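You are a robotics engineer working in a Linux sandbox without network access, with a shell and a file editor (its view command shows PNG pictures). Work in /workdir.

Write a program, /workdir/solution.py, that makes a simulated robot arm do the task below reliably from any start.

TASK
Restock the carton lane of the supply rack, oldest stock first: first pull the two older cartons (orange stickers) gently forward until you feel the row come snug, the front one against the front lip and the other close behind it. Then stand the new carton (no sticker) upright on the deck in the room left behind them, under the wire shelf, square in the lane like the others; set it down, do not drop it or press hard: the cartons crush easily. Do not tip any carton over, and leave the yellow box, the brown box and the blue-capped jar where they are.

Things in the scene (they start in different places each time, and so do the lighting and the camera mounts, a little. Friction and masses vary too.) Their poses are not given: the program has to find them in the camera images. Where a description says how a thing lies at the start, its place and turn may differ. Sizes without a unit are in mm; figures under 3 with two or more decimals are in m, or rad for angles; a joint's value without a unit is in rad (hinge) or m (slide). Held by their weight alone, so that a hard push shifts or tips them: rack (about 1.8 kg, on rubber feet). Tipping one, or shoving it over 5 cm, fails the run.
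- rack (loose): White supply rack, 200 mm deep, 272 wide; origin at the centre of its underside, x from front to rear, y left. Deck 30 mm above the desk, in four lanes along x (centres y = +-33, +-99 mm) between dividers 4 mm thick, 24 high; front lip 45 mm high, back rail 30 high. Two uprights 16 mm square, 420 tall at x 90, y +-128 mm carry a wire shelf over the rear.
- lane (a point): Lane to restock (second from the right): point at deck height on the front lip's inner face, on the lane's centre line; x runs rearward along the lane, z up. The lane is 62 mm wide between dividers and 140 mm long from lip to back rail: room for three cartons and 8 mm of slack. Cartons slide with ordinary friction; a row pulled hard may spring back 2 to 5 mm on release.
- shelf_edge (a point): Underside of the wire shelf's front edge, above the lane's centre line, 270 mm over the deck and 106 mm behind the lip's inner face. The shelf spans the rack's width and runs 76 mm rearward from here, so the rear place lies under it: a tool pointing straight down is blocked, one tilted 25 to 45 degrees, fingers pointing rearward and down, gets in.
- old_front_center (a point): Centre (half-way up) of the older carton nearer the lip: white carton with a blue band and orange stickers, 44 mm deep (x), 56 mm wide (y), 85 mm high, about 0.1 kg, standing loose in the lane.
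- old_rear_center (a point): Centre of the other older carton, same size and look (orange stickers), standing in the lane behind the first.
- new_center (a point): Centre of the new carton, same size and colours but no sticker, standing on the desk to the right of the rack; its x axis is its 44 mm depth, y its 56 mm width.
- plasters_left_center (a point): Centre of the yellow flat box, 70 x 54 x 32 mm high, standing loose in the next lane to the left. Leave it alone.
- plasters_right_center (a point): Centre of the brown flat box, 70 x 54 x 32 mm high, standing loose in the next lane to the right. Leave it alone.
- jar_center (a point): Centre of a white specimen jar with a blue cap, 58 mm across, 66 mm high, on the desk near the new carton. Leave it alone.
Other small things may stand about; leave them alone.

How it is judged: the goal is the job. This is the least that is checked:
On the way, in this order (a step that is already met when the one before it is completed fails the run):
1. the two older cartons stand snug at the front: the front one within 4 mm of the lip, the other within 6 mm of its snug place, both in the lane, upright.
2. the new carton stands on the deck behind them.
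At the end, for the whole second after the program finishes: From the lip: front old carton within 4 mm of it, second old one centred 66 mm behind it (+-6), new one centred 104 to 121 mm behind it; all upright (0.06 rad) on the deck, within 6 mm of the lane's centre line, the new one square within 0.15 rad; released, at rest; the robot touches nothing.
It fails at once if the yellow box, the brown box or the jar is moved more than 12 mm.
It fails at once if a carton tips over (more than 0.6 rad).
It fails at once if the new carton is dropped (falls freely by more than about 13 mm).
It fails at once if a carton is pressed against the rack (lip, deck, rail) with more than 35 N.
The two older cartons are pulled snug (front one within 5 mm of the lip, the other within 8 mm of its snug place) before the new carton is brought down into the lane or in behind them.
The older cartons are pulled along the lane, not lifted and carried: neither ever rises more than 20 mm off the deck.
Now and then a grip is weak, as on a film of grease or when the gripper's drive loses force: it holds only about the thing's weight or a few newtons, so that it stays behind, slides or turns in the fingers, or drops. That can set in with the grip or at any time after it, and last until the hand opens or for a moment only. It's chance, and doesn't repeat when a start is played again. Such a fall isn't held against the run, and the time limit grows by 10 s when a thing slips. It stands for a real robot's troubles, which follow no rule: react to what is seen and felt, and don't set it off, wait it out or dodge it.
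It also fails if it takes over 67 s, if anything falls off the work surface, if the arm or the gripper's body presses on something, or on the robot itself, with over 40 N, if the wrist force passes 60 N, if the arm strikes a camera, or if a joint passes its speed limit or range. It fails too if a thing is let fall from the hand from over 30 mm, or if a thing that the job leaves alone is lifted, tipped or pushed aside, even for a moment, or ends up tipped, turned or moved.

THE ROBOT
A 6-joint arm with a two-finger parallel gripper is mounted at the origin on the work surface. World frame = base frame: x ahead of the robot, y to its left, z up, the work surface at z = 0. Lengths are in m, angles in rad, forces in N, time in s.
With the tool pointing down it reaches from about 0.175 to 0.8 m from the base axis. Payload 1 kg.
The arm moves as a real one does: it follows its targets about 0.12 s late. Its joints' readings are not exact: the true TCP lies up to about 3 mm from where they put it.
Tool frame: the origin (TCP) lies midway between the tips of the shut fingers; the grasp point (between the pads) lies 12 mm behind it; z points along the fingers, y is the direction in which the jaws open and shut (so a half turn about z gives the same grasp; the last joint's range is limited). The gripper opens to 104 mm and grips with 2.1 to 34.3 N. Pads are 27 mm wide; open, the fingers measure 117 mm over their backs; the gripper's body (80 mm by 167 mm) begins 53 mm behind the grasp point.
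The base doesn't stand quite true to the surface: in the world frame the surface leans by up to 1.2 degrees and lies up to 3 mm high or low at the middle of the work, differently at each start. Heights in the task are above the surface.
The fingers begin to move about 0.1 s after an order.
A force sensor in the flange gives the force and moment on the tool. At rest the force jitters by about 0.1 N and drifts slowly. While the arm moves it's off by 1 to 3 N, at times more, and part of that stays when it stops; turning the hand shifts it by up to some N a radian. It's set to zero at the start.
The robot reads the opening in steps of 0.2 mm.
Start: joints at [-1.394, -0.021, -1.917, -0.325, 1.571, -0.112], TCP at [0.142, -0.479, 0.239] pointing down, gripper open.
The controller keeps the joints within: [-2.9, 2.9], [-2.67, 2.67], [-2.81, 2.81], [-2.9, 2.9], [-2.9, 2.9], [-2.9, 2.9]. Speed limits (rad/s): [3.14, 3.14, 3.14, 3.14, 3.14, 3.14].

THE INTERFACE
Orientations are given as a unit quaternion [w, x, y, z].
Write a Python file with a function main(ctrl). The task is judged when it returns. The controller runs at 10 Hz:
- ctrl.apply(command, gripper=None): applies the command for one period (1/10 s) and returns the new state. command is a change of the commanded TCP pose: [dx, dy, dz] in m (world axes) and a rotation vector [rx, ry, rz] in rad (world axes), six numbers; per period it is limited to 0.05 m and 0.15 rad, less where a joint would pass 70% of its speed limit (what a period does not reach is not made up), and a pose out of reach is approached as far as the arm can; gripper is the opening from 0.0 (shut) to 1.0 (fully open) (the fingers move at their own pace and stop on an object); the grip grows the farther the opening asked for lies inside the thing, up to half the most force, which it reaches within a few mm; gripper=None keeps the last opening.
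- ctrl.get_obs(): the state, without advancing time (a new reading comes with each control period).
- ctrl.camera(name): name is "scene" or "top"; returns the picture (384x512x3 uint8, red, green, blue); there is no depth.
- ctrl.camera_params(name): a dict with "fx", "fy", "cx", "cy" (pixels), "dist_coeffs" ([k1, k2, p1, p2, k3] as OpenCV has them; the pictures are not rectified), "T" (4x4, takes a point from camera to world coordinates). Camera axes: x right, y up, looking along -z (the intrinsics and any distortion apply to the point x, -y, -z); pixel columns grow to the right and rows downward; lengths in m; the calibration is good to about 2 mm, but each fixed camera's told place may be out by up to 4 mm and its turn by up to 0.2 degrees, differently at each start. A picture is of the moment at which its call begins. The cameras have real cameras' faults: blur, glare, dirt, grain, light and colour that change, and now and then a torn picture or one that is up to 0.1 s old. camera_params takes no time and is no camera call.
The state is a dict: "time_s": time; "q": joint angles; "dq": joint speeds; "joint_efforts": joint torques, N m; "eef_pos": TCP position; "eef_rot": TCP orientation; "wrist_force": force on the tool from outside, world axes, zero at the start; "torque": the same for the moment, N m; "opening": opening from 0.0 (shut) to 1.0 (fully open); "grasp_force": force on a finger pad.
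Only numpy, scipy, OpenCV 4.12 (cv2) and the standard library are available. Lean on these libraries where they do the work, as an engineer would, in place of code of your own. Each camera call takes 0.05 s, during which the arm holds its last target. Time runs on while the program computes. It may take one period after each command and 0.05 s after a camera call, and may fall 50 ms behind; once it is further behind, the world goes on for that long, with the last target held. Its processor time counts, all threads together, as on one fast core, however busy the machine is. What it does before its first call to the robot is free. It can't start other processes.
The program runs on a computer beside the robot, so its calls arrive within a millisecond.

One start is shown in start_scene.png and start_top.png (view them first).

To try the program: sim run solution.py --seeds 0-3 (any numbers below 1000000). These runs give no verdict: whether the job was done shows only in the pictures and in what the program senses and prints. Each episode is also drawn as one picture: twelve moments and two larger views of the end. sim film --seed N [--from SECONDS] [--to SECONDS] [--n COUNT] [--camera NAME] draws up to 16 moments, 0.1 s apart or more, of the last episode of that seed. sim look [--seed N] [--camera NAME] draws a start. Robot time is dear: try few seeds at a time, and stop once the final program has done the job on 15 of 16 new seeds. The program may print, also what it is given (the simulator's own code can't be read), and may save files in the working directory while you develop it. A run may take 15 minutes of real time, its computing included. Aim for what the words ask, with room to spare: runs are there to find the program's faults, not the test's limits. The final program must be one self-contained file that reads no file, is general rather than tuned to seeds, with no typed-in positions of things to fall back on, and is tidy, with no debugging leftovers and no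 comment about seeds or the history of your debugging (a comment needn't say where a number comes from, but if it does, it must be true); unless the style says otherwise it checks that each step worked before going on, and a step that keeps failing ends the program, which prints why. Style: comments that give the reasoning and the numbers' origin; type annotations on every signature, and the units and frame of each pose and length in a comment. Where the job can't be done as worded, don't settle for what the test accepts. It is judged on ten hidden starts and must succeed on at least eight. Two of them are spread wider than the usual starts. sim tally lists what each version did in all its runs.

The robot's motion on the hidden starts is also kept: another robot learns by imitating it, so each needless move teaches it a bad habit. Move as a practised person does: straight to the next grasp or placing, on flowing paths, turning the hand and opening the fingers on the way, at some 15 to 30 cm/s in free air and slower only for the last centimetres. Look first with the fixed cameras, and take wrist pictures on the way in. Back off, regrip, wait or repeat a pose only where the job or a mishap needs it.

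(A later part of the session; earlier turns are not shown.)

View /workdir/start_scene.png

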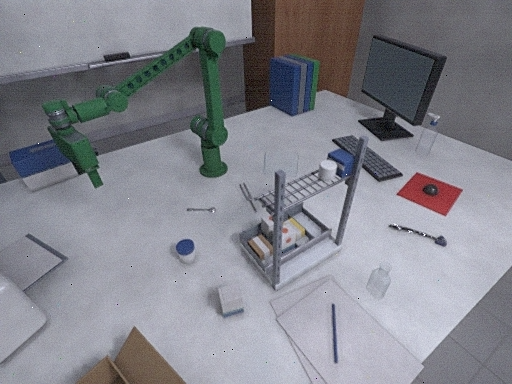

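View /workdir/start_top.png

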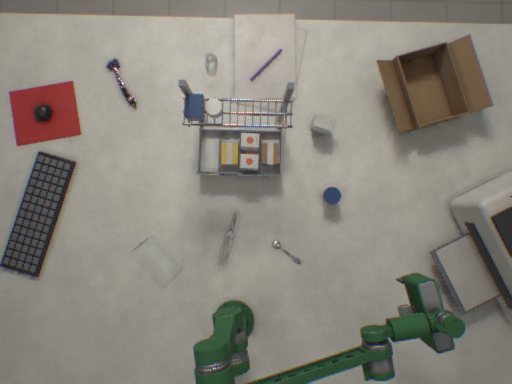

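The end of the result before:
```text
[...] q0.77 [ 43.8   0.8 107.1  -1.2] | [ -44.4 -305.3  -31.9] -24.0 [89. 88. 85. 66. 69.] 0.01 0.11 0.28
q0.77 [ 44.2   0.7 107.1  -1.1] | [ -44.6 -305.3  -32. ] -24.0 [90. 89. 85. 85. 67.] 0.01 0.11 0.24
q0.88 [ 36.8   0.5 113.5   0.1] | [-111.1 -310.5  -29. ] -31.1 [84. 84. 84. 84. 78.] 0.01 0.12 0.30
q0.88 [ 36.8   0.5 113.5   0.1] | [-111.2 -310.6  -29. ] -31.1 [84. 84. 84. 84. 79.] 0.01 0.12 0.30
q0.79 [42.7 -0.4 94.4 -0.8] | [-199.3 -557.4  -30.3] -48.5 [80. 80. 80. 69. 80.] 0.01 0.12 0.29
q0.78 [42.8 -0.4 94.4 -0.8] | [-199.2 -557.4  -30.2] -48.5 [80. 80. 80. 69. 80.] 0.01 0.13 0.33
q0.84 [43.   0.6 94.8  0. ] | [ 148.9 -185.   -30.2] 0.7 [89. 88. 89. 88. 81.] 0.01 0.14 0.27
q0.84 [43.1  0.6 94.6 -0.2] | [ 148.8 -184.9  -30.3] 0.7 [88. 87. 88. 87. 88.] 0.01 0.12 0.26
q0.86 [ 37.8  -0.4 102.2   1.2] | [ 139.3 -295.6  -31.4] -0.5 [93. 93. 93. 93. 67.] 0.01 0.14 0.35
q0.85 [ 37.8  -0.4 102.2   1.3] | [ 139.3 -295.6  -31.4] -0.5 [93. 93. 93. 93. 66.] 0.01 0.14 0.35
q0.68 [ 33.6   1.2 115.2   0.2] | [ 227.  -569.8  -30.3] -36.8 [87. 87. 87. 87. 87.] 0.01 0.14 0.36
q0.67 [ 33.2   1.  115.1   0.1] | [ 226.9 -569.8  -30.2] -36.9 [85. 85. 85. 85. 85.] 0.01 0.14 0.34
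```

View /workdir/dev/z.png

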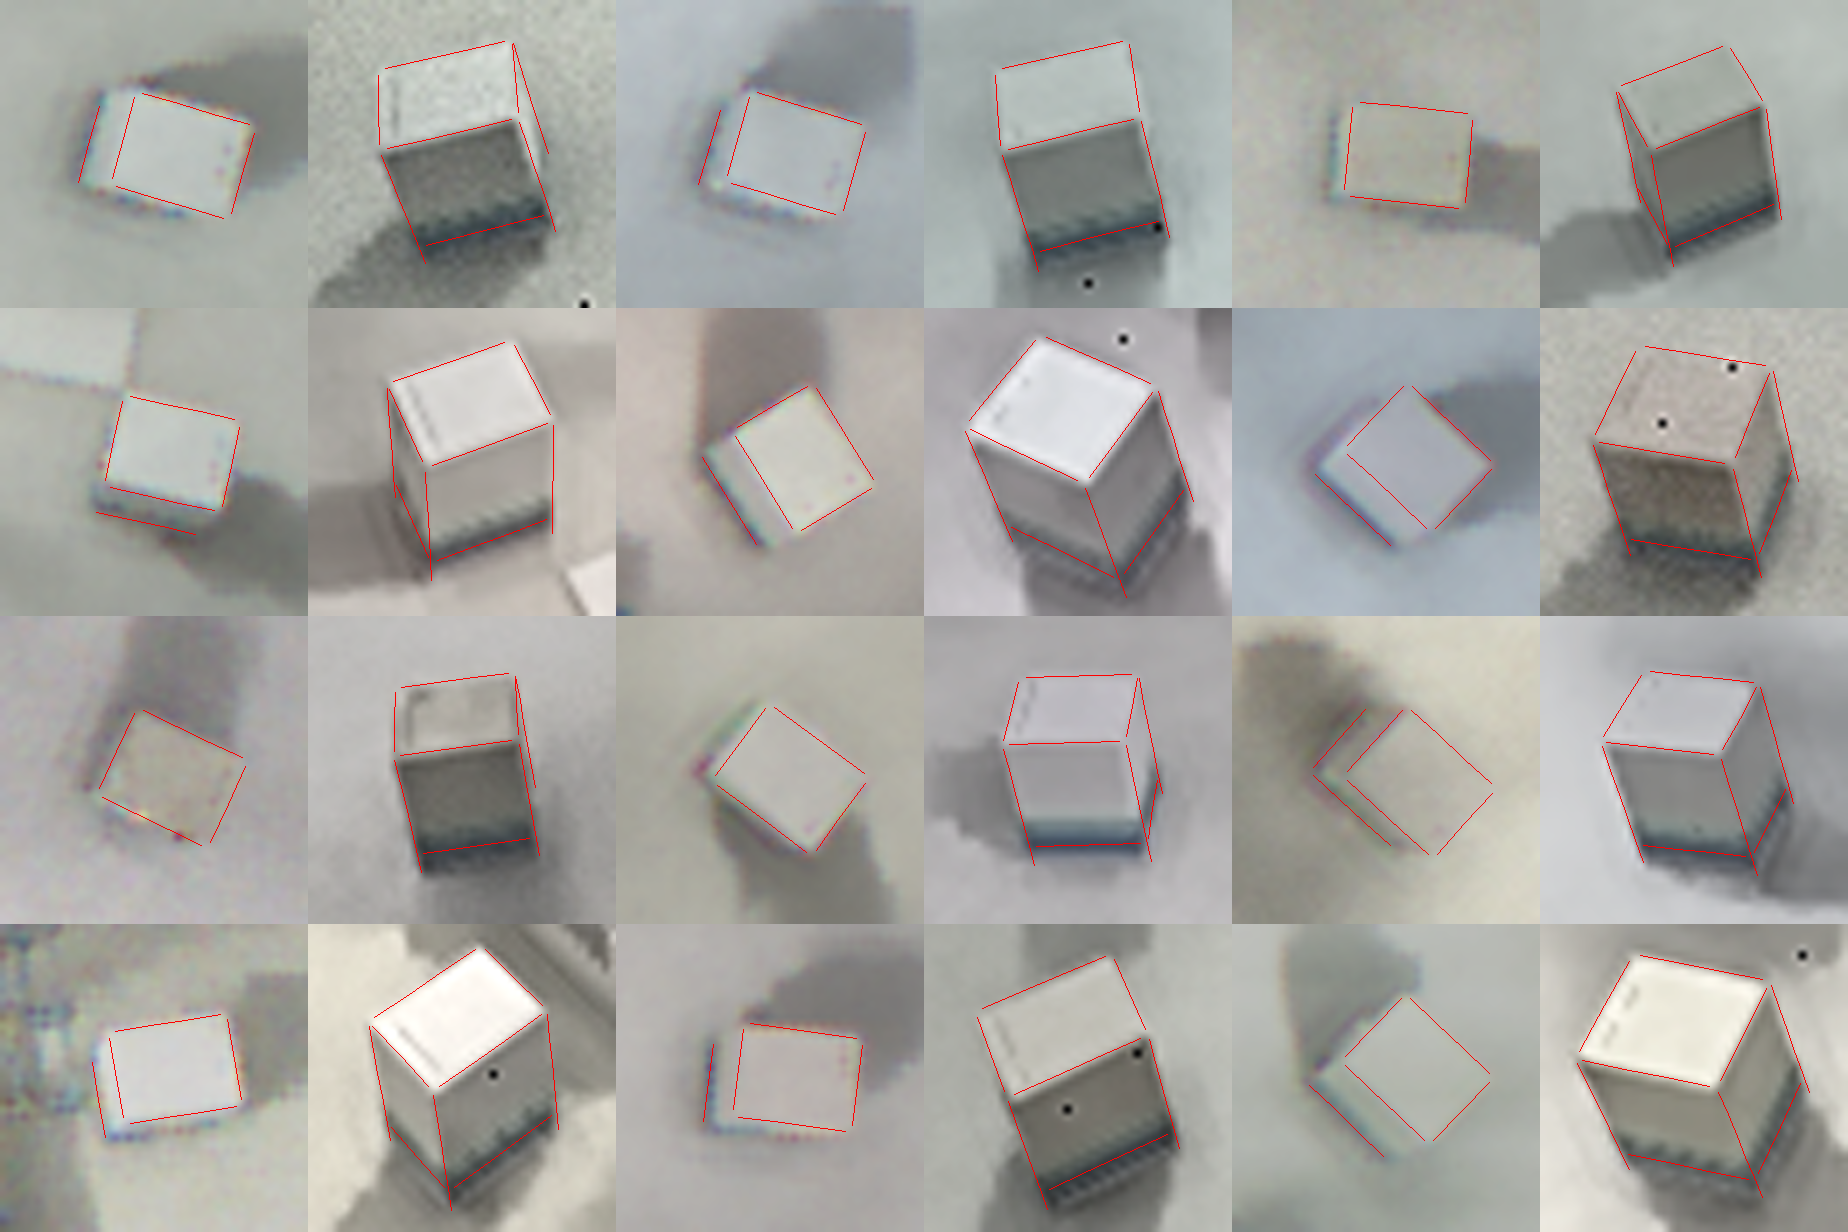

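```bash
cd /workdir; cat > dev/part2.py <<'E'


# ---------------------------------------------------------------------------------------------
# The arm
# ---------------------------------------------------------------------------------------------

PERIOD = 0.1  # s
JAW_SPAN = 104 * MM  # the opening at 1.0
PAD_BACK = 12 * MM  # from the TCP back to the grasp point
TRAVEL_SPEED, NEAR_SPEED = 0.28, 0.13  # m/s, in free air and among things
ACCELERATION = 0.6  # m/s^2
TURN_RADIUS = 0.25  # m of path that one rad of turning counts as: about 1 rad/s at full speed


@dataclass(frozen=True)
class Via:
    """A TCP pose (world) on a path, the speed up to it (m/s), and its corner's rounding (m)."""

    pose: Pose
    speed: float
    blend: float = 0.0


def plan(start: Pose, vias: Sequence[Via], end_speed: float) -> list[Pose]:
    """TCP poses (world), one per period, along straight legs joined by rounded corners."""
    def encode(pose: Pose) -> Array:
        return np.r_[pose.p, Rotation.from_matrix(pose.r @ start.r.T).as_rotvec() * TURN_RADIUS]

    corners = [encode(start)] + [encode(via.pose) for via in vias]
    points, caps = [corners[0]], [vias[0].speed]
    for i, via in enumerate(vias, start=1):
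        corner, following = corners[i], corners[min(i + 1, len(vias))]
        before, after = points[-1] - corner, following - corner
        share = 1.0 if i + 1 == len(vias) else 0.5  # leave room for the next corner's rounding
        enter = corner + before * min(0.95, via.blend / (np.linalg.norm(before) + 1e-9))
        leave = corner + after * min(0.95 * share, via.blend / (np.linalg.norm(after) + 1e-9))
        t = np.linspace(0, 1, 41)[1:, None]
        points += list(points[-1] + (enter - points[-1]) * t)
        caps += [via.speed] * len(t)
        if i < len(vias):
            points += list((1 - t) ** 2 * enter + 2 * t * (1 - t) * corner + t ** 2 * leave)
            caps += list(np.linspace(via.speed, vias[i].speed, len(t)))
    points, speed = np.array(points), np.array(caps)
    steps = np.linalg.norm(np.diff(points, axis=0), axis=1) + 1e-9

    # Slow down for bends, then limit the acceleration forward and backward along the path.
    heading = np.diff(points, axis=0) / steps[:, None]
    bend = np.linalg.norm(np.diff(heading, axis=0), axis=1) / steps[1:] + 1e-9
    speed[1:-1] = np.minimum(speed[1:-1], np.maximum(np.sqrt(ACCELERATION / bend), 0.02))
    speed[0], speed[-1] = 0.0, end_speed
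    for i, step in enumerate(steps):
        speed[i + 1] = min(speed[i + 1], np.sqrt(speed[i] ** 2 + 2 * ACCELERATION * step))
    for i, step in reversed(list(enumerate(steps))):
        speed[i] = min(speed[i], np.sqrt(speed[i + 1] ** 2 + 2 * ACCELERATION * step))
    times = np.r_[0, np.cumsum(2 * steps / (speed[:-1] + speed[1:] + 1e-9))]
    ticks = np.linspace(0, times[-1], int(np.ceil(times[-1] / PERIOD)) + 1)[1:]
    samples = np.column_stack([np.interp(ticks, times, column) for column in points.T])
    return [Pose(s[:3], turn(*s[3:] / TURN_RADIUS) @ start.r) for s in samples]


class Arm:
    """Absolute TCP targets and a tared force reading on top of the controller's increments."""

    def __init__(self, ctrl: Any) -> None:
        self.ctrl = ctrl
        self.shifts = np.zeros((2, 3))
        self.sync()

    def sync(self) -> None:
        """Take the pose that the resting arm reports as its target."""
        self.state = self.ctrl.get_obs()
        self.target = self.pose
        self.history = []

    @property
    def pose(self) -> Pose:
        """The TCP's pose as the joints read it (world)."""
        w, x, y, z = self.state["eef_rot"]
        return Pose(np.array(self.state["eef_pos"]), Rotation.from_quat([x, y, z, w]).as_matrix())

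    def step(self, target: Pose, gap: float | None = None) -> None:
        rotation = Rotation.from_matrix(target.r @ self.target.r.T).as_rotvec()
        self.state = self.ctrl.apply(np.r_[target.p - self.target.p, rotation],
                                     None if gap is None else gap / JAW_SPAN)
        self.target = target
        self.history.append(np.r_[self.state["wrist_force"], self.state["torque"]])
        DBG["step"](self)

    def tare(self, count=3):
        self.zero = np.mean(self.history[-count:], axis=0)

    def wrench(self, frame):
        w = self.history[-1] - self.zero
        return w[:3] @ frame.r, w[3:] @ frame.r

    def glide(self, vias, gap=None, end_speed=0.0):
        for pose in plan(self.target, vias, end_speed):
            self.step(pose, gap)

    def shift(self, vector, gap=None):
        self.step(Pose(self.target.p + vector, self.target.r), gap)

    def look(self, names=("top", "scene"), count=3):
        frames = [[self.ctrl.camera(n) for n in names] for _ in range(count)]
        return [View([f[i] for f in frames], self.ctrl.camera_params(n), self.shifts[i]) for i, n in enumerate(names)]


TILT = np.radians(30)
def grip(x, z, tilt=TILT):
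    return Pose(np.array([x, 0, z]), turn(y=-tilt) @ turn(x=np.pi)).moved(z=PAD_BACK)

def main(ctrl):
    arm = Arm(ctrl)
    for _ in range(3): arm.shift(np.zeros(3))
    views = arm.look()
    lane, arm.shifts = find_lane(views)
    for v, s in zip(views, arm.shifts): v.eye = v.eye + s
    old = find_old_cartons(views[0], lane)
    new = find_new_carton(views, lane)
    DBG["lane"] = lane
    print(old * 1e3, ctrl.get_obs()["time_s"], ctrl.get_obs()["eef_pos"])
    arm.sync()
    g = grip(3 * MM, 60 * MM)
    at = lane.moved(old[1, 0], old[1, 1]) @ g
    arm.glide([Via(at.moved(z=-0.11), TRAVEL_SPEED, 0.05), Via(at, NEAR_SPEED)], 84 * MM)
    DBG["tag"] = "close"
    for gap in (66, 62, 60): arm.shift(np.zeros(3), gap * MM)
    arm.tare()
    for gap in (58, 56, 54, 52, 50, 50, 50): arm.shift(np.zeros(3), gap * MM)
    DBG["tag"] = "pull"
    travel = old[1, 0] - SNUG_X[1]; done = 0
    while done < travel + 0.01:
        d = (4 if done < travel - 0.009 else 1) * MM
        arm.shift(-lane.r[:, 0] * d); done += d
        if done > travel - 0.004 and arm.wrench(lane)[0][0] > 5: break
    DBG["tag"] = "ease"
    for d in (1, 1, 0, 0): arm.shift(lane.r[:, 0] * d * MM)
    DBG["tag"] = "probe y"
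    for sg in (1, -1):
        for _ in range(12):
            arm.shift(lane.r[:, 1] * sg * 0.7 * MM)
            if arm.wrench(lane)[0][1] * sg < -3: break
    for _ in range(4): arm.shift(lane.r[:, 1] * MM)
    for _ in range(2): arm.shift(np.zeros(3))
    y_tcp = lane.local(arm.pose.p)[1]
    DBG["tag"] = "open"
    for _ in range(3): arm.shift(np.zeros(3), 84 * MM)
    DBG["tag"] = ""
    g = grip(3 * MM, 63 * MM)
    at = new @ g
    arm.glide([Via(arm.target.moved(z=-0.09), NEAR_SPEED, 0.035), Via(at.moved(z=-0.09), TRAVEL_SPEED, 0.035), Via(at, NEAR_SPEED)])
    top = arm.look(("top",), 1)[0]
    old = find_old_cartons(top, lane); print("after", old * 1e3, y_tcp * 1e3)
    y = y_tcp - old[1, 1]
    DBG["tag"] = "close2"
    for gap in (62, 56, 50, 50, 50): arm.shift(np.zeros(3), gap * MM)
    DBG["tag"] = ""
    gate_y = max(-0.2, lane.local(new.p)[1] + .02)
    arm.glide([Via(new.moved(z=0.085) @ g, NEAR_SPEED, 0.04), Via(lane.moved(.121, gate_y, .055) @ g, TRAVEL_SPEED, .04), Via(lane.moved(.121, y, .055) @ g, NEAR_SPEED, .015), Via(lane.moved(.118, y, .038) @ g, .05)])
    DBG["tag"] = "touch"
    for _ in range(3): arm.shift(-lane.r[:, 0] * MM)
    arm.tare(2)
    for _ in range(14):
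        arm.shift(-lane.r[:, 0] * MM)
        if abs(arm.wrench(lane)[1][1]) > .2: break
    arm.shift(lane.r[:, 0] * 3 * MM); arm.shift(lane.r[:, 0] * 3 * MM)
    DBG["tag"] = "down"
    for k in range(30):
        arm.shift(-lane.r[:, 2] * (3 if k < 10 else 1) * MM)
        if arm.wrench(lane)[0][2] > 4: break
    arm.shift(lane.r[:, 2] * MM)
    for _ in range(2): arm.shift(np.zeros(3))
    for _ in range(3): arm.shift(np.zeros(3), 80 * MM)
    DBG["tag"] = ""
    arm.glide([Via(arm.target.moved(z=-0.09), NEAR_SPEED)])
E
cat > dev/wrap.py <<'E'

import pickle as _pk
_main=main
def _step(arm):
    if DBG.get("tag"):
        l=DBG["lane"]; f,m=arm.wrench(l) if hasattr(arm,"zero") else (np.zeros(3),np.zeros(3))
        DBG["txt"].append("%5.1f %-8s cmd%s eef%s F%s M%s gap%.1f g%.1f"%(arm.state["time_s"],DBG["tag"],l.local(arm.target.p)*1e3,l.local(arm.pose.p)*1e3,f,m*10,arm.state["opening"]*104,arm.state["grasp_force"]))
def main(ctrl):
    np.set_printoptions(precision=1,suppress=True,linewidth=220,floatmode="fixed")
    DBG["step"]=_step; DBG["txt"]=[]
    try: _main(ctrl)
    finally: open("/workdir/dev/log.txt","w").write("\n".join(DBG["txt"]))
E
cat dev/part1.py dev/part2.py dev/wrap.py > dev/try.py; sim run dev/try.py --seeds 2; cat dev/log.txt
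```

```text
seed 2: ran (22.77 s, 0.42 s of it while the program computed)
  peaks (forces smoothed over 0.04 s; joint_speed as a share of its limit): {'wrist_N': 6.51, 'joint_speed': 0.23}
  printed:
    [[ 41.6   1.2  85.0]
     [101.1   0.6  85.0]] 1.0167 [ 0.1 -0.5  0.2]
    after [[24.1  0.6 85.0]
     [68.5 -2.0 85.0]] -2.008936454129149
seed 2 drawn, picture: /workdir/pics/film_14_2.png
1 run
  4.8 close    cmd[110.1   0.6  49.6] eef[107.5   0.5  54.2] F[0.0 0.0 0.0] M[0.0 0.0 0.0] gap83.9 g0.0
  4.9 close    cmd[110.1   0.6  49.6] eef[108.6  -0.1  53.5] F[0.0 0.0 0.0] M[0.0 0.0 0.0] gap70.3 g0.0
  5.0 close    cmd[110.1   0.6  49.6] eef[109.0  -0.8  53.3] F[0.0 0.0 0.0] M[0.0 0.0 0.0] gap63.0 g0.0
  5.1 close    cmd[110.1   0.6  49.6] eef[109.2  -1.2  53.2] F[-0.4  0.1  0.2] M[ 0.9 -0.1  0.5] gap60.4 g0.2
  5.2 close    cmd[110.1   0.6  49.6] eef[109.3  -1.4  53.2] F[-0.6  0.1  0.2] M[0.7 0.1 0.3] gap58.3 g0.2
  5.3 close    cmd[110.1   0.6  49.6] eef[109.4  -1.6  53.2] F[-0.2  0.4  0.3] M[ 0.8 -0.0  0.3] gap56.4 g6.2
  5.4 close    cmd[110.1   0.6  49.6] eef[109.4  -1.7  53.2] F[-0.8  0.4  0.8] M[0.8 0.0 0.3] gap56.2 g17.0
  5.5 close    cmd[110.1   0.6  49.6] eef[109.5  -1.8  53.2] F[-0.7  0.3  1.0] M[ 0.9 -0.0  0.5] gap56.2 g17.0
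  5.6 close    cmd[110.1   0.6  49.6] eef[109.5  -1.9  53.2] F[-0.7  0.2  1.0] M[ 1.0 -0.0  0.5] gap56.2 g17.0
  5.7 close    cmd[110.1   0.6  49.6] eef[109.5  -1.9  53.2] F[-0.7  0.3  0.9] M[ 1.1 -0.0  0.4] gap56.2 g17.0
  5.8 pull     cmd[106.1   0.6  49.6] eef[109.3  -2.1  53.2] F[ 0.4 -0.0  0.3] M[ 0.6 -0.8 -0.0] gap56.2 g17.0
  5.9 pull     cmd[102.1   0.6  49.6] eef[106.8  -2.1  53.2] F[ 0.5 -0.2  1.3] M[ 1.3 -2.2  0.6] gap56.2 g17.0
  6.0 pull     cmd[98.1  0.6 49.6] eef[102.8  -2.2  53.2] F[1.0 0.8 0.8] M[ 2.1 -2.5  1.0] gap56.2 g17.0
  6.1 pull     cmd[94.1  0.6 49.6] eef[98.6 -2.2 53.2] F[1.2 0.9 0.8] M[ 2.6 -2.8  1.3] gap56.2 g17.0
  6.2 pull     cmd[90.1  0.6 49.6] eef[94.4 -2.2 53.2] F[1.8 0.4 0.9] M[ 2.4 -2.7  1.3] gap56.2 g17.0
  6.3 pull     cmd[86.1  0.6 49.6] eef[90.2 -2.2 53.2] F[2.1 0.2 0.7] M[ 2.5 -3.1  1.3] gap56.2 g17.1
  6.4 pull     cmd[82.1  0.6 49.6] eef[86.2 -2.2 53.2] F[1.6 0.5 0.5] M[ 2.4 -3.1  1.0] gap56.2 g17.1
  6.5 pull     cmd[81.1  0.6 49.6] eef[82.7 -2.2 53.2] F[ 1.1 -0.2  0.8] M[ 2.3 -3.0  0.9] gap56.2 g17.1
  6.6 pull     cmd[80.1  0.6 49.6] eef[80.9 -2.1 53.2] F[ 1.1 -0.2  0.6] M[ 2.1 -3.0  0.9] gap56.2 g17.1
  6.7 pull     cmd[79.1  0.6 49.6] eef[79.7 -2.1 53.2] F[2.0 0.6 0.3] M[ 2.1 -3.0  0.8] gap56.2 g17.1
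  6.8 pull     cmd[78.1  0.6 49.6] eef[78.7 -2.1 53.2] F[2.4 0.6 1.2] M[ 1.9 -3.2  0.6] gap56.2 g17.1
  6.9 pull     cmd[77.1  0.6 49.6] eef[77.6 -2.1 53.2] F[1.8 0.3 1.5] M[ 1.8 -3.1  0.6] gap56.2 g17.1
  7.0 pull     cmd[76.1  0.6 49.6] eef[76.6 -2.1 53.2] F[1.9 0.1 1.5] M[ 1.6 -3.3  0.7] gap56.2 g17.1
  7.1 pull     cmd[75.1  0.6 49.6] eef[75.9 -2.0 53.3] F[ 5.1  0.5 -0.2] M[ 2.1 -7.1  1.4] gap56.2 g17.2
  7.2 ease     cmd[76.1  0.6 49.6] eef[75.7 -2.0 53.6] F[ 6.0  0.8 -0.8] M[ 1.9 -9.3  1.6] gap56.2 g17.2
  7.3 ease     cmd[77.1  0.6 49.6] eef[75.7 -2.0 53.6] F[ 5.1  0.5 -0.9] M[ 1.8 -8.7  1.6] gap56.2 g17.2
  7.4 ease     cmd[77.1  0.6 49.6] eef[75.8 -2.1 53.4] F[ 4.3  0.5 -0.8] M[ 1.3 -6.5  1.2] gap56.2 g17.2
  7.5 ease     cmd[77.1  0.6 49.6] eef[75.9 -2.1 53.4] F[ 3.4  0.4 -0.7] M[ 0.9 -5.3  1.0] gap56.2 g17.2
  7.6 probe y  cmd[77.1  1.3 49.6] eef[75.9 -2.1 53.3] F[ 2.8 -0.1 -0.4] M[ 0.7 -4.5  0.8] gap56.2 g17.1
  7.7 probe y  cmd[77.1  2.0 49.6] eef[76.0 -2.1 53.2] F[ 1.5 -0.5 -0.1] M[ 0.2 -2.8  0.5] gap56.2 g17.0
  7.8 probe y  cmd[77.1  2.7 49.6] eef[76.1 -2.1 53.2] F[ 0.1 -0.5  1.3] M[ 0.1 -1.1  0.3] gap56.2 g17.0
  7.9 probe y  cmd[77.1  3.4 49.6] eef[76.3 -2.0 53.2] F[-1.2 -0.9  2.0] M[0.1 0.1 0.0] gap56.2 g17.0
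  8.0 probe y  cmd[77.1  4.1 49.6] eef[76.4 -1.7 53.2] F[-0.8 -1.5  2.4] M[-0.9 -0.3 -0.6] gap56.2 g17.0
  8.1 probe y  cmd[77.1  4.8 49.6] eef[76.6 -0.5 53.2] F[-0.0 -1.1  2.3] M[-1.2 -1.1 -0.6] gap56.2 g17.0
  8.2 probe y  cmd[77.1  5.5 49.6] eef[76.6  0.9 53.2] F[-0.3 -1.6  1.7] M[-1.0 -1.3 -0.7] gap56.2 g17.0
  8.3 probe y  cmd[77.1  6.2 49.6] eef[76.6  2.1 53.2] F[-0.1 -1.5  1.6] M[-1.1 -1.3 -0.6] gap56.2 g17.0
  8.4 probe y  cmd[77.1  6.9 49.6] eef[76.5  3.0 53.2] F[ 0.0 -2.4  1.8] M[-2.2 -1.2 -1.2] gap56.2 g17.0
  8.5 probe y  cmd[77.1  7.6 49.6] eef[76.6  3.1 53.2] F[-0.2 -3.7  2.3] M[-4.2 -0.8 -1.7] gap56.2 g17.0
  8.6 probe y  cmd[77.1  6.9 49.6] eef[76.6  3.1 53.2] F[-0.8 -4.6  2.3] M[-5.6 -0.8 -1.8] gap56.2 g17.0
  8.7 probe y  cmd[77.1  6.2 49.6] eef[76.6  3.1 53.2] F[-0.6 -4.7  2.4] M[-6.3 -1.0 -2.1] gap56.2 g17.0
  8.8 probe y  cmd[77.1  5.5 49.6] eef[76.6  3.1 53.2] F[-0.4 -5.1  2.4] M[-6.7 -0.7 -2.3] gap56.2 g17.0
  8.9 probe y  cmd[77.1  4.8 49.6] eef[76.7  3.1 53.2] F[-0.9 -4.6  2.2] M[-6.0 -0.2 -2.3] gap56.2 g17.0
  9.0 probe y  cmd[77.1  4.1 49.6] eef[76.7  3.0 53.1] F[-1.1 -3.7  2.1] M[-4.7  0.2 -1.7] gap56.2 g17.0
  9.1 probe y  cmd[77.1  3.4 49.6] eef[76.7  2.9 53.1] F[-0.2 -2.3  2.0] M[-2.9 -0.9 -1.1] gap56.2 g17.0
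  9.2 probe y  cmd[77.1  2.7 49.6] eef[76.7  2.9 53.1] F[ 0.2 -1.0  1.2] M[-0.8 -1.4 -0.1] gap56.2 g17.0
  9.3 probe y  cmd[77.1  2.0 49.6] eef[76.5  2.9 53.1] F[ 0.6 -1.2  1.4] M[-1.0 -2.4 -0.1] gap56.2 g17.0
  9.4 probe y  cmd[77.1  1.3 49.6] eef[76.4  3.0 53.1] F[ 0.5 -0.6  1.8] M[-0.2 -2.8  0.1] gap56.2 g17.0
  9.5 probe y  cmd[77.1  0.6 49.6] eef[76.4  2.5 53.2] F[-0.2  0.1  3.1] M[ 2.0 -2.5  1.0] gap56.2 g17.0
  9.6 probe y  cmd[77.1 -0.1 49.6] eef[76.5  1.0 53.2] F[-0.4  1.0  3.7] M[ 2.4 -2.8  1.3] gap56.2 g17.0
  9.7 probe y  cmd[77.1 -0.8 49.6] eef[76.5 -0.7 53.1] F[0.5 1.3 4.4] M[ 2.5 -2.8  1.4] gap56.2 g17.0
  9.8 probe y  cmd[77.1  0.2 49.6] eef[76.5 -1.9 53.1] F[-0.3  1.4  3.2] M[ 2.8 -2.9  1.2] gap56.2 g17.0
  9.9 probe y  cmd[77.1  1.2 49.6] eef[76.5 -2.1 53.1] F[-0.3  1.3  3.4] M[ 3.5 -2.3  1.2] gap56.2 g17.0
 10.0 probe y  cmd[77.1  2.2 49.6] eef[76.5 -2.1 53.1] F[-0.4  0.8  3.9] M[ 3.0 -2.8  0.8] gap56.2 g17.0
 10.1 probe y  cmd[77.1  3.2 49.6] eef[76.4 -2.0 53.1] F[ 0.6 -0.6  3.9] M[ 1.1 -4.0  0.1] gap56.2 g17.0
 10.2 probe y  cmd[77.1  3.2 49.6] eef[76.4 -2.0 53.1] F[-0.3 -0.4  4.7] M[ 1.3 -3.4  0.2] gap56.2 g17.0
 10.3 probe y  cmd[77.1  3.2 49.6] eef[76.4 -2.0 53.1] F[-0.5 -0.6  4.4] M[ 0.8 -2.8  0.2] gap56.2 g17.0
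 10.4 open     cmd[77.1  3.2 49.6] eef[76.4 -2.0 53.1] F[-0.8 -0.6  4.9] M[ 0.6 -3.0  0.1] gap56.2 g17.0
 10.5 open     cmd[77.1  3.2 49.6] eef[75.8 -1.9 51.9] F[ 0.5 -0.3  0.3] M[-0.1 -0.7 -0.0] gap73.9 g0.0
 10.6 open     cmd[77.1  3.2 49.6] eef[75.6 -0.8 51.9] F[ 0.1 -0.7  0.8] M[ 0.0 -0.4 -0.1] gap82.9 g0.0
 13.4 close2   cmd[  31.3 -244.7   22.9] eef[  29.9 -246.8   26.9] F[-0.3 -0.3  0.2] M[-0.0  0.1 -0.1] gap83.9 g0.0
 13.5 close2   cmd[  31.3 -244.7   22.9] eef[  30.3 -247.1   26.6] F[-0.7 -0.6  0.4] M[-0.0  0.2 -0.1] gap68.1 g0.0
 13.6 close2   cmd[  31.3 -244.7   22.9] eef[  30.6 -246.9   26.5] F[-0.9  0.5  0.4] M[ 1.1 -0.5  0.6] gap57.7 g0.3
 13.7 close2   cmd[  31.3 -244.7   22.9] eef[  30.7 -247.0   26.6] F[-0.7  0.2  0.9] M[0.5 0.5 0.4] gap55.9 g17.1
 13.8 close2   cmd[  31.3 -244.7   22.9] eef[  30.7 -247.0   26.6] F[-0.9  0.4  0.7] M[0.6 0.6 0.3] gap55.9 g17.1
 16.9 touch    cmd[126.0  -0.0  90.6] eef[126.8  -2.7  95.5] F[-0.3 -1.3 -1.3] M[0.2 1.5 0.1] gap55.9 g17.1
 17.0 touch    cmd[125.0  -0.0  90.6] eef[125.8  -2.7  94.6] F[ 0.3 -0.9 -1.2] M[0.1 1.4 0.0] gap55.9 g17.1
 17.1 touch    cmd[124.0  -0.0  90.6] eef[124.6  -2.7  93.5] F[ 0.2  0.1 -1.8] M[0.1 1.5 0.1] gap55.9 g17.1
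 17.2 touch    cmd[123.0  -0.0  90.6] eef[123.4  -2.7  92.7] F[-0.9 -0.2 -0.1] M[ 0.2  0.0 -0.2] gap55.9 g17.1
 17.3 touch    cmd[122.0  -0.0  90.6] eef[122.4  -2.7  93.0] F[-0.1 -0.0 -0.3] M[0.0 0.0 0.1] gap55.9 g17.1
 17.4 touch    cmd[121.0  -0.0  90.6] eef[121.4  -2.6  93.4] F[-0.3  0.6 -0.1] M[-0.0 -0.2 -0.0] gap55.9 g17.1
 17.5 touch    cmd[120.0  -0.0  90.6] eef[120.5  -2.6  93.7] F[-0.3 -0.2 -1.1] M[ 0.2 -0.1  0.0] gap55.9 g17.1
 17.6 touch    cmd[119.0  -0.0  90.6] eef[119.5  -2.6  93.9] F[ 0.8  0.2 -0.9] M[ 0.3 -1.2 -0.2] gap55.9 g17.1
 17.7 touch    cmd[118.0  -0.0  90.6] eef[118.8  -2.3  94.3] F[ 2.2  0.5 -1.5] M[ 1.4 -4.6  0.4] gap55.9 g17.1
 17.8 touch    cmd[121.0  -0.0  90.6] eef[118.6  -2.3  94.7] F[ 3.3  0.6 -1.7] M[ 1.3 -6.4  0.6] gap55.9 g17.1
 17.9 touch    cmd[124.0  -0.0  90.6] eef[119.4  -2.6  94.5] F[-0.4 -0.0 -0.1] M[-0.0 -0.1 -0.1] gap55.9 g17.1
 18.0 down     cmd[124.0  -0.0  87.6] eef[121.7  -2.5  94.0] F[-0.4 -0.3  0.1] M[-0.1 -0.5  0.1] gap55.9 g17.1
 18.1 down     cmd[124.0  -0.0  84.6] eef[122.5  -2.5  91.4] F[-0.2 -0.2  0.8] M[-0.2 -0.2 -0.0] gap55.9 g17.1
 18.2 down     cmd[124.0  -0.0  81.6] eef[122.9  -2.5  88.4] F[ 0.2 -0.0  0.6] M[0.0 0.1 0.0] gap55.9 g17.1
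 18.3 down     cmd[124.0  -0.0  78.6] eef[123.0  -2.5  85.3] F[-0.4  0.5  0.7] M[-0.1 -0.1 -0.1] gap55.9 g17.1
 18.4 down     cmd[124.0  -0.0  75.6] eef[123.2  -2.5  82.4] F[-0.4  0.1  1.0] M[-0.1 -0.0 -0.1] gap55.9 g17.1
 18.5 down     cmd[124.0  -0.0  72.6] eef[123.4  -2.4  79.6] F[-0.4  0.9  1.4] M[ 0.6 -0.2  0.3] gap55.9 g17.1
 18.6 down     cmd[124.0  -0.0  69.6] eef[123.3  -2.4  76.5] F[-0.5  1.2 -0.2] M[ 0.7 -0.1  0.5] gap55.9 g17.1
 18.7 down     cmd[124.0  -0.0  66.6] eef[123.4  -2.4  73.5] F[0.2 0.1 0.5] M[ 1.1 -0.3  0.5] gap55.9 g17.1
 18.8 down     cmd[124.0  -0.0  63.6] eef[123.4  -2.4  70.6] F[0.0 1.2 0.5] M[ 1.2 -0.3  0.6] gap55.9 g17.1
 18.9 down     cmd[124.0  -0.0  60.6] eef[123.4  -2.5  67.6] F[0.1 1.1 0.5] M[ 1.4 -0.3  0.6] gap55.9 g17.1
 19.0 down     cmd[124.0  -0.0  59.6] eef[123.4  -2.5  64.8] F[-0.5  1.7  0.2] M[ 1.7 -0.5  0.7] gap55.9 g17.1
 19.1 down     cmd[124.0  -0.0  58.6] eef[123.4  -2.5  63.4] F[-1.0  0.9  0.6] M[ 1.9 -0.4  0.8] gap55.9 g17.1
 19.2 down     cmd[124.0  -0.0  57.6] eef[123.4  -2.4  62.3] F[-0.9  1.3  0.8] M[ 1.8 -0.4  1.0] gap55.9 g17.1
 19.3 down     cmd[124.0  -0.0  56.6] eef[123.4  -2.4  61.3] F[-0.6  1.0  0.8] M[ 1.8 -0.5  0.9] gap55.9 g17.1
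 19.4 down     cmd[124.0  -0.0  55.6] eef[123.4  -2.4  60.3] F[-0.3  1.2  0.6] M[ 2.1 -0.6  1.1] gap55.9 g17.1
 19.5 down     cmd[124.0  -0.0  54.6] eef[123.4  -2.4  59.3] F[0.0 1.4 0.8] M[ 2.0 -0.7  1.2] gap55.9 g17.1
 19.6 down     cmd[124.0  -0.0  53.6] eef[123.4  -2.4  58.3] F[-0.6  1.4  0.4] M[ 2.2 -0.5  1.1] gap55.9 g17.1
 19.7 down     cmd[124.0  -0.0  52.6] eef[123.4  -2.5  57.3] F[-0.5  1.1  0.8] M[ 2.4 -0.7  1.1] gap55.9 g17.1
 19.8 down     cmd[124.0  -0.0  51.6] eef[123.4  -2.5  56.4] F[-1.3  1.4  2.2] M[2.4 0.3 1.0] gap55.9 g17.1
 19.9 down     cmd[124.0  -0.0  50.6] eef[123.8  -2.4  56.4] F[-2.7  1.5  4.0] M[2.3 0.6 1.0] gap55.9 g17.1
 20.0 down     cmd[124.0  -0.0  51.6] eef[124.2  -2.4  56.4] F[-3.0  1.4  5.2] M[2.0 0.8 1.1] gap55.9 g17.1
 20.1 down     cmd[124.0  -0.0  51.6] eef[124.2  -2.4  56.4] F[-2.9  1.5  6.1] M[2.1 0.4 0.9] gap55.9 g17.1
 20.2 down     cmd[124.0  -0.0  51.6] eef[124.2  -2.4  56.3] F[-3.3  1.1  7.0] M[ 2.3 -0.4  1.1] gap55.9 g17.1
 20.3 down     cmd[124.0  -0.0  51.6] eef[124.2  -2.4  56.3] F[-3.5  1.4  6.9] M[ 2.2 -0.3  1.1] gap55.9 g17.1
 20.4 down     cmd[124.0  -0.0  51.6] eef[123.8  -3.9  54.9] F[-0.6 -0.2  1.3] M[-0.1 -1.6 -0.3] gap72.8 g0.0
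 20.5 down     cmd[124.0  -0.0  51.6] eef[123.6  -3.1  54.8] F[-0.4  0.2  1.4] M[-0.0 -1.2 -0.1] gap79.0 g0.0
```

View /workdir/pics/film_14_2.png

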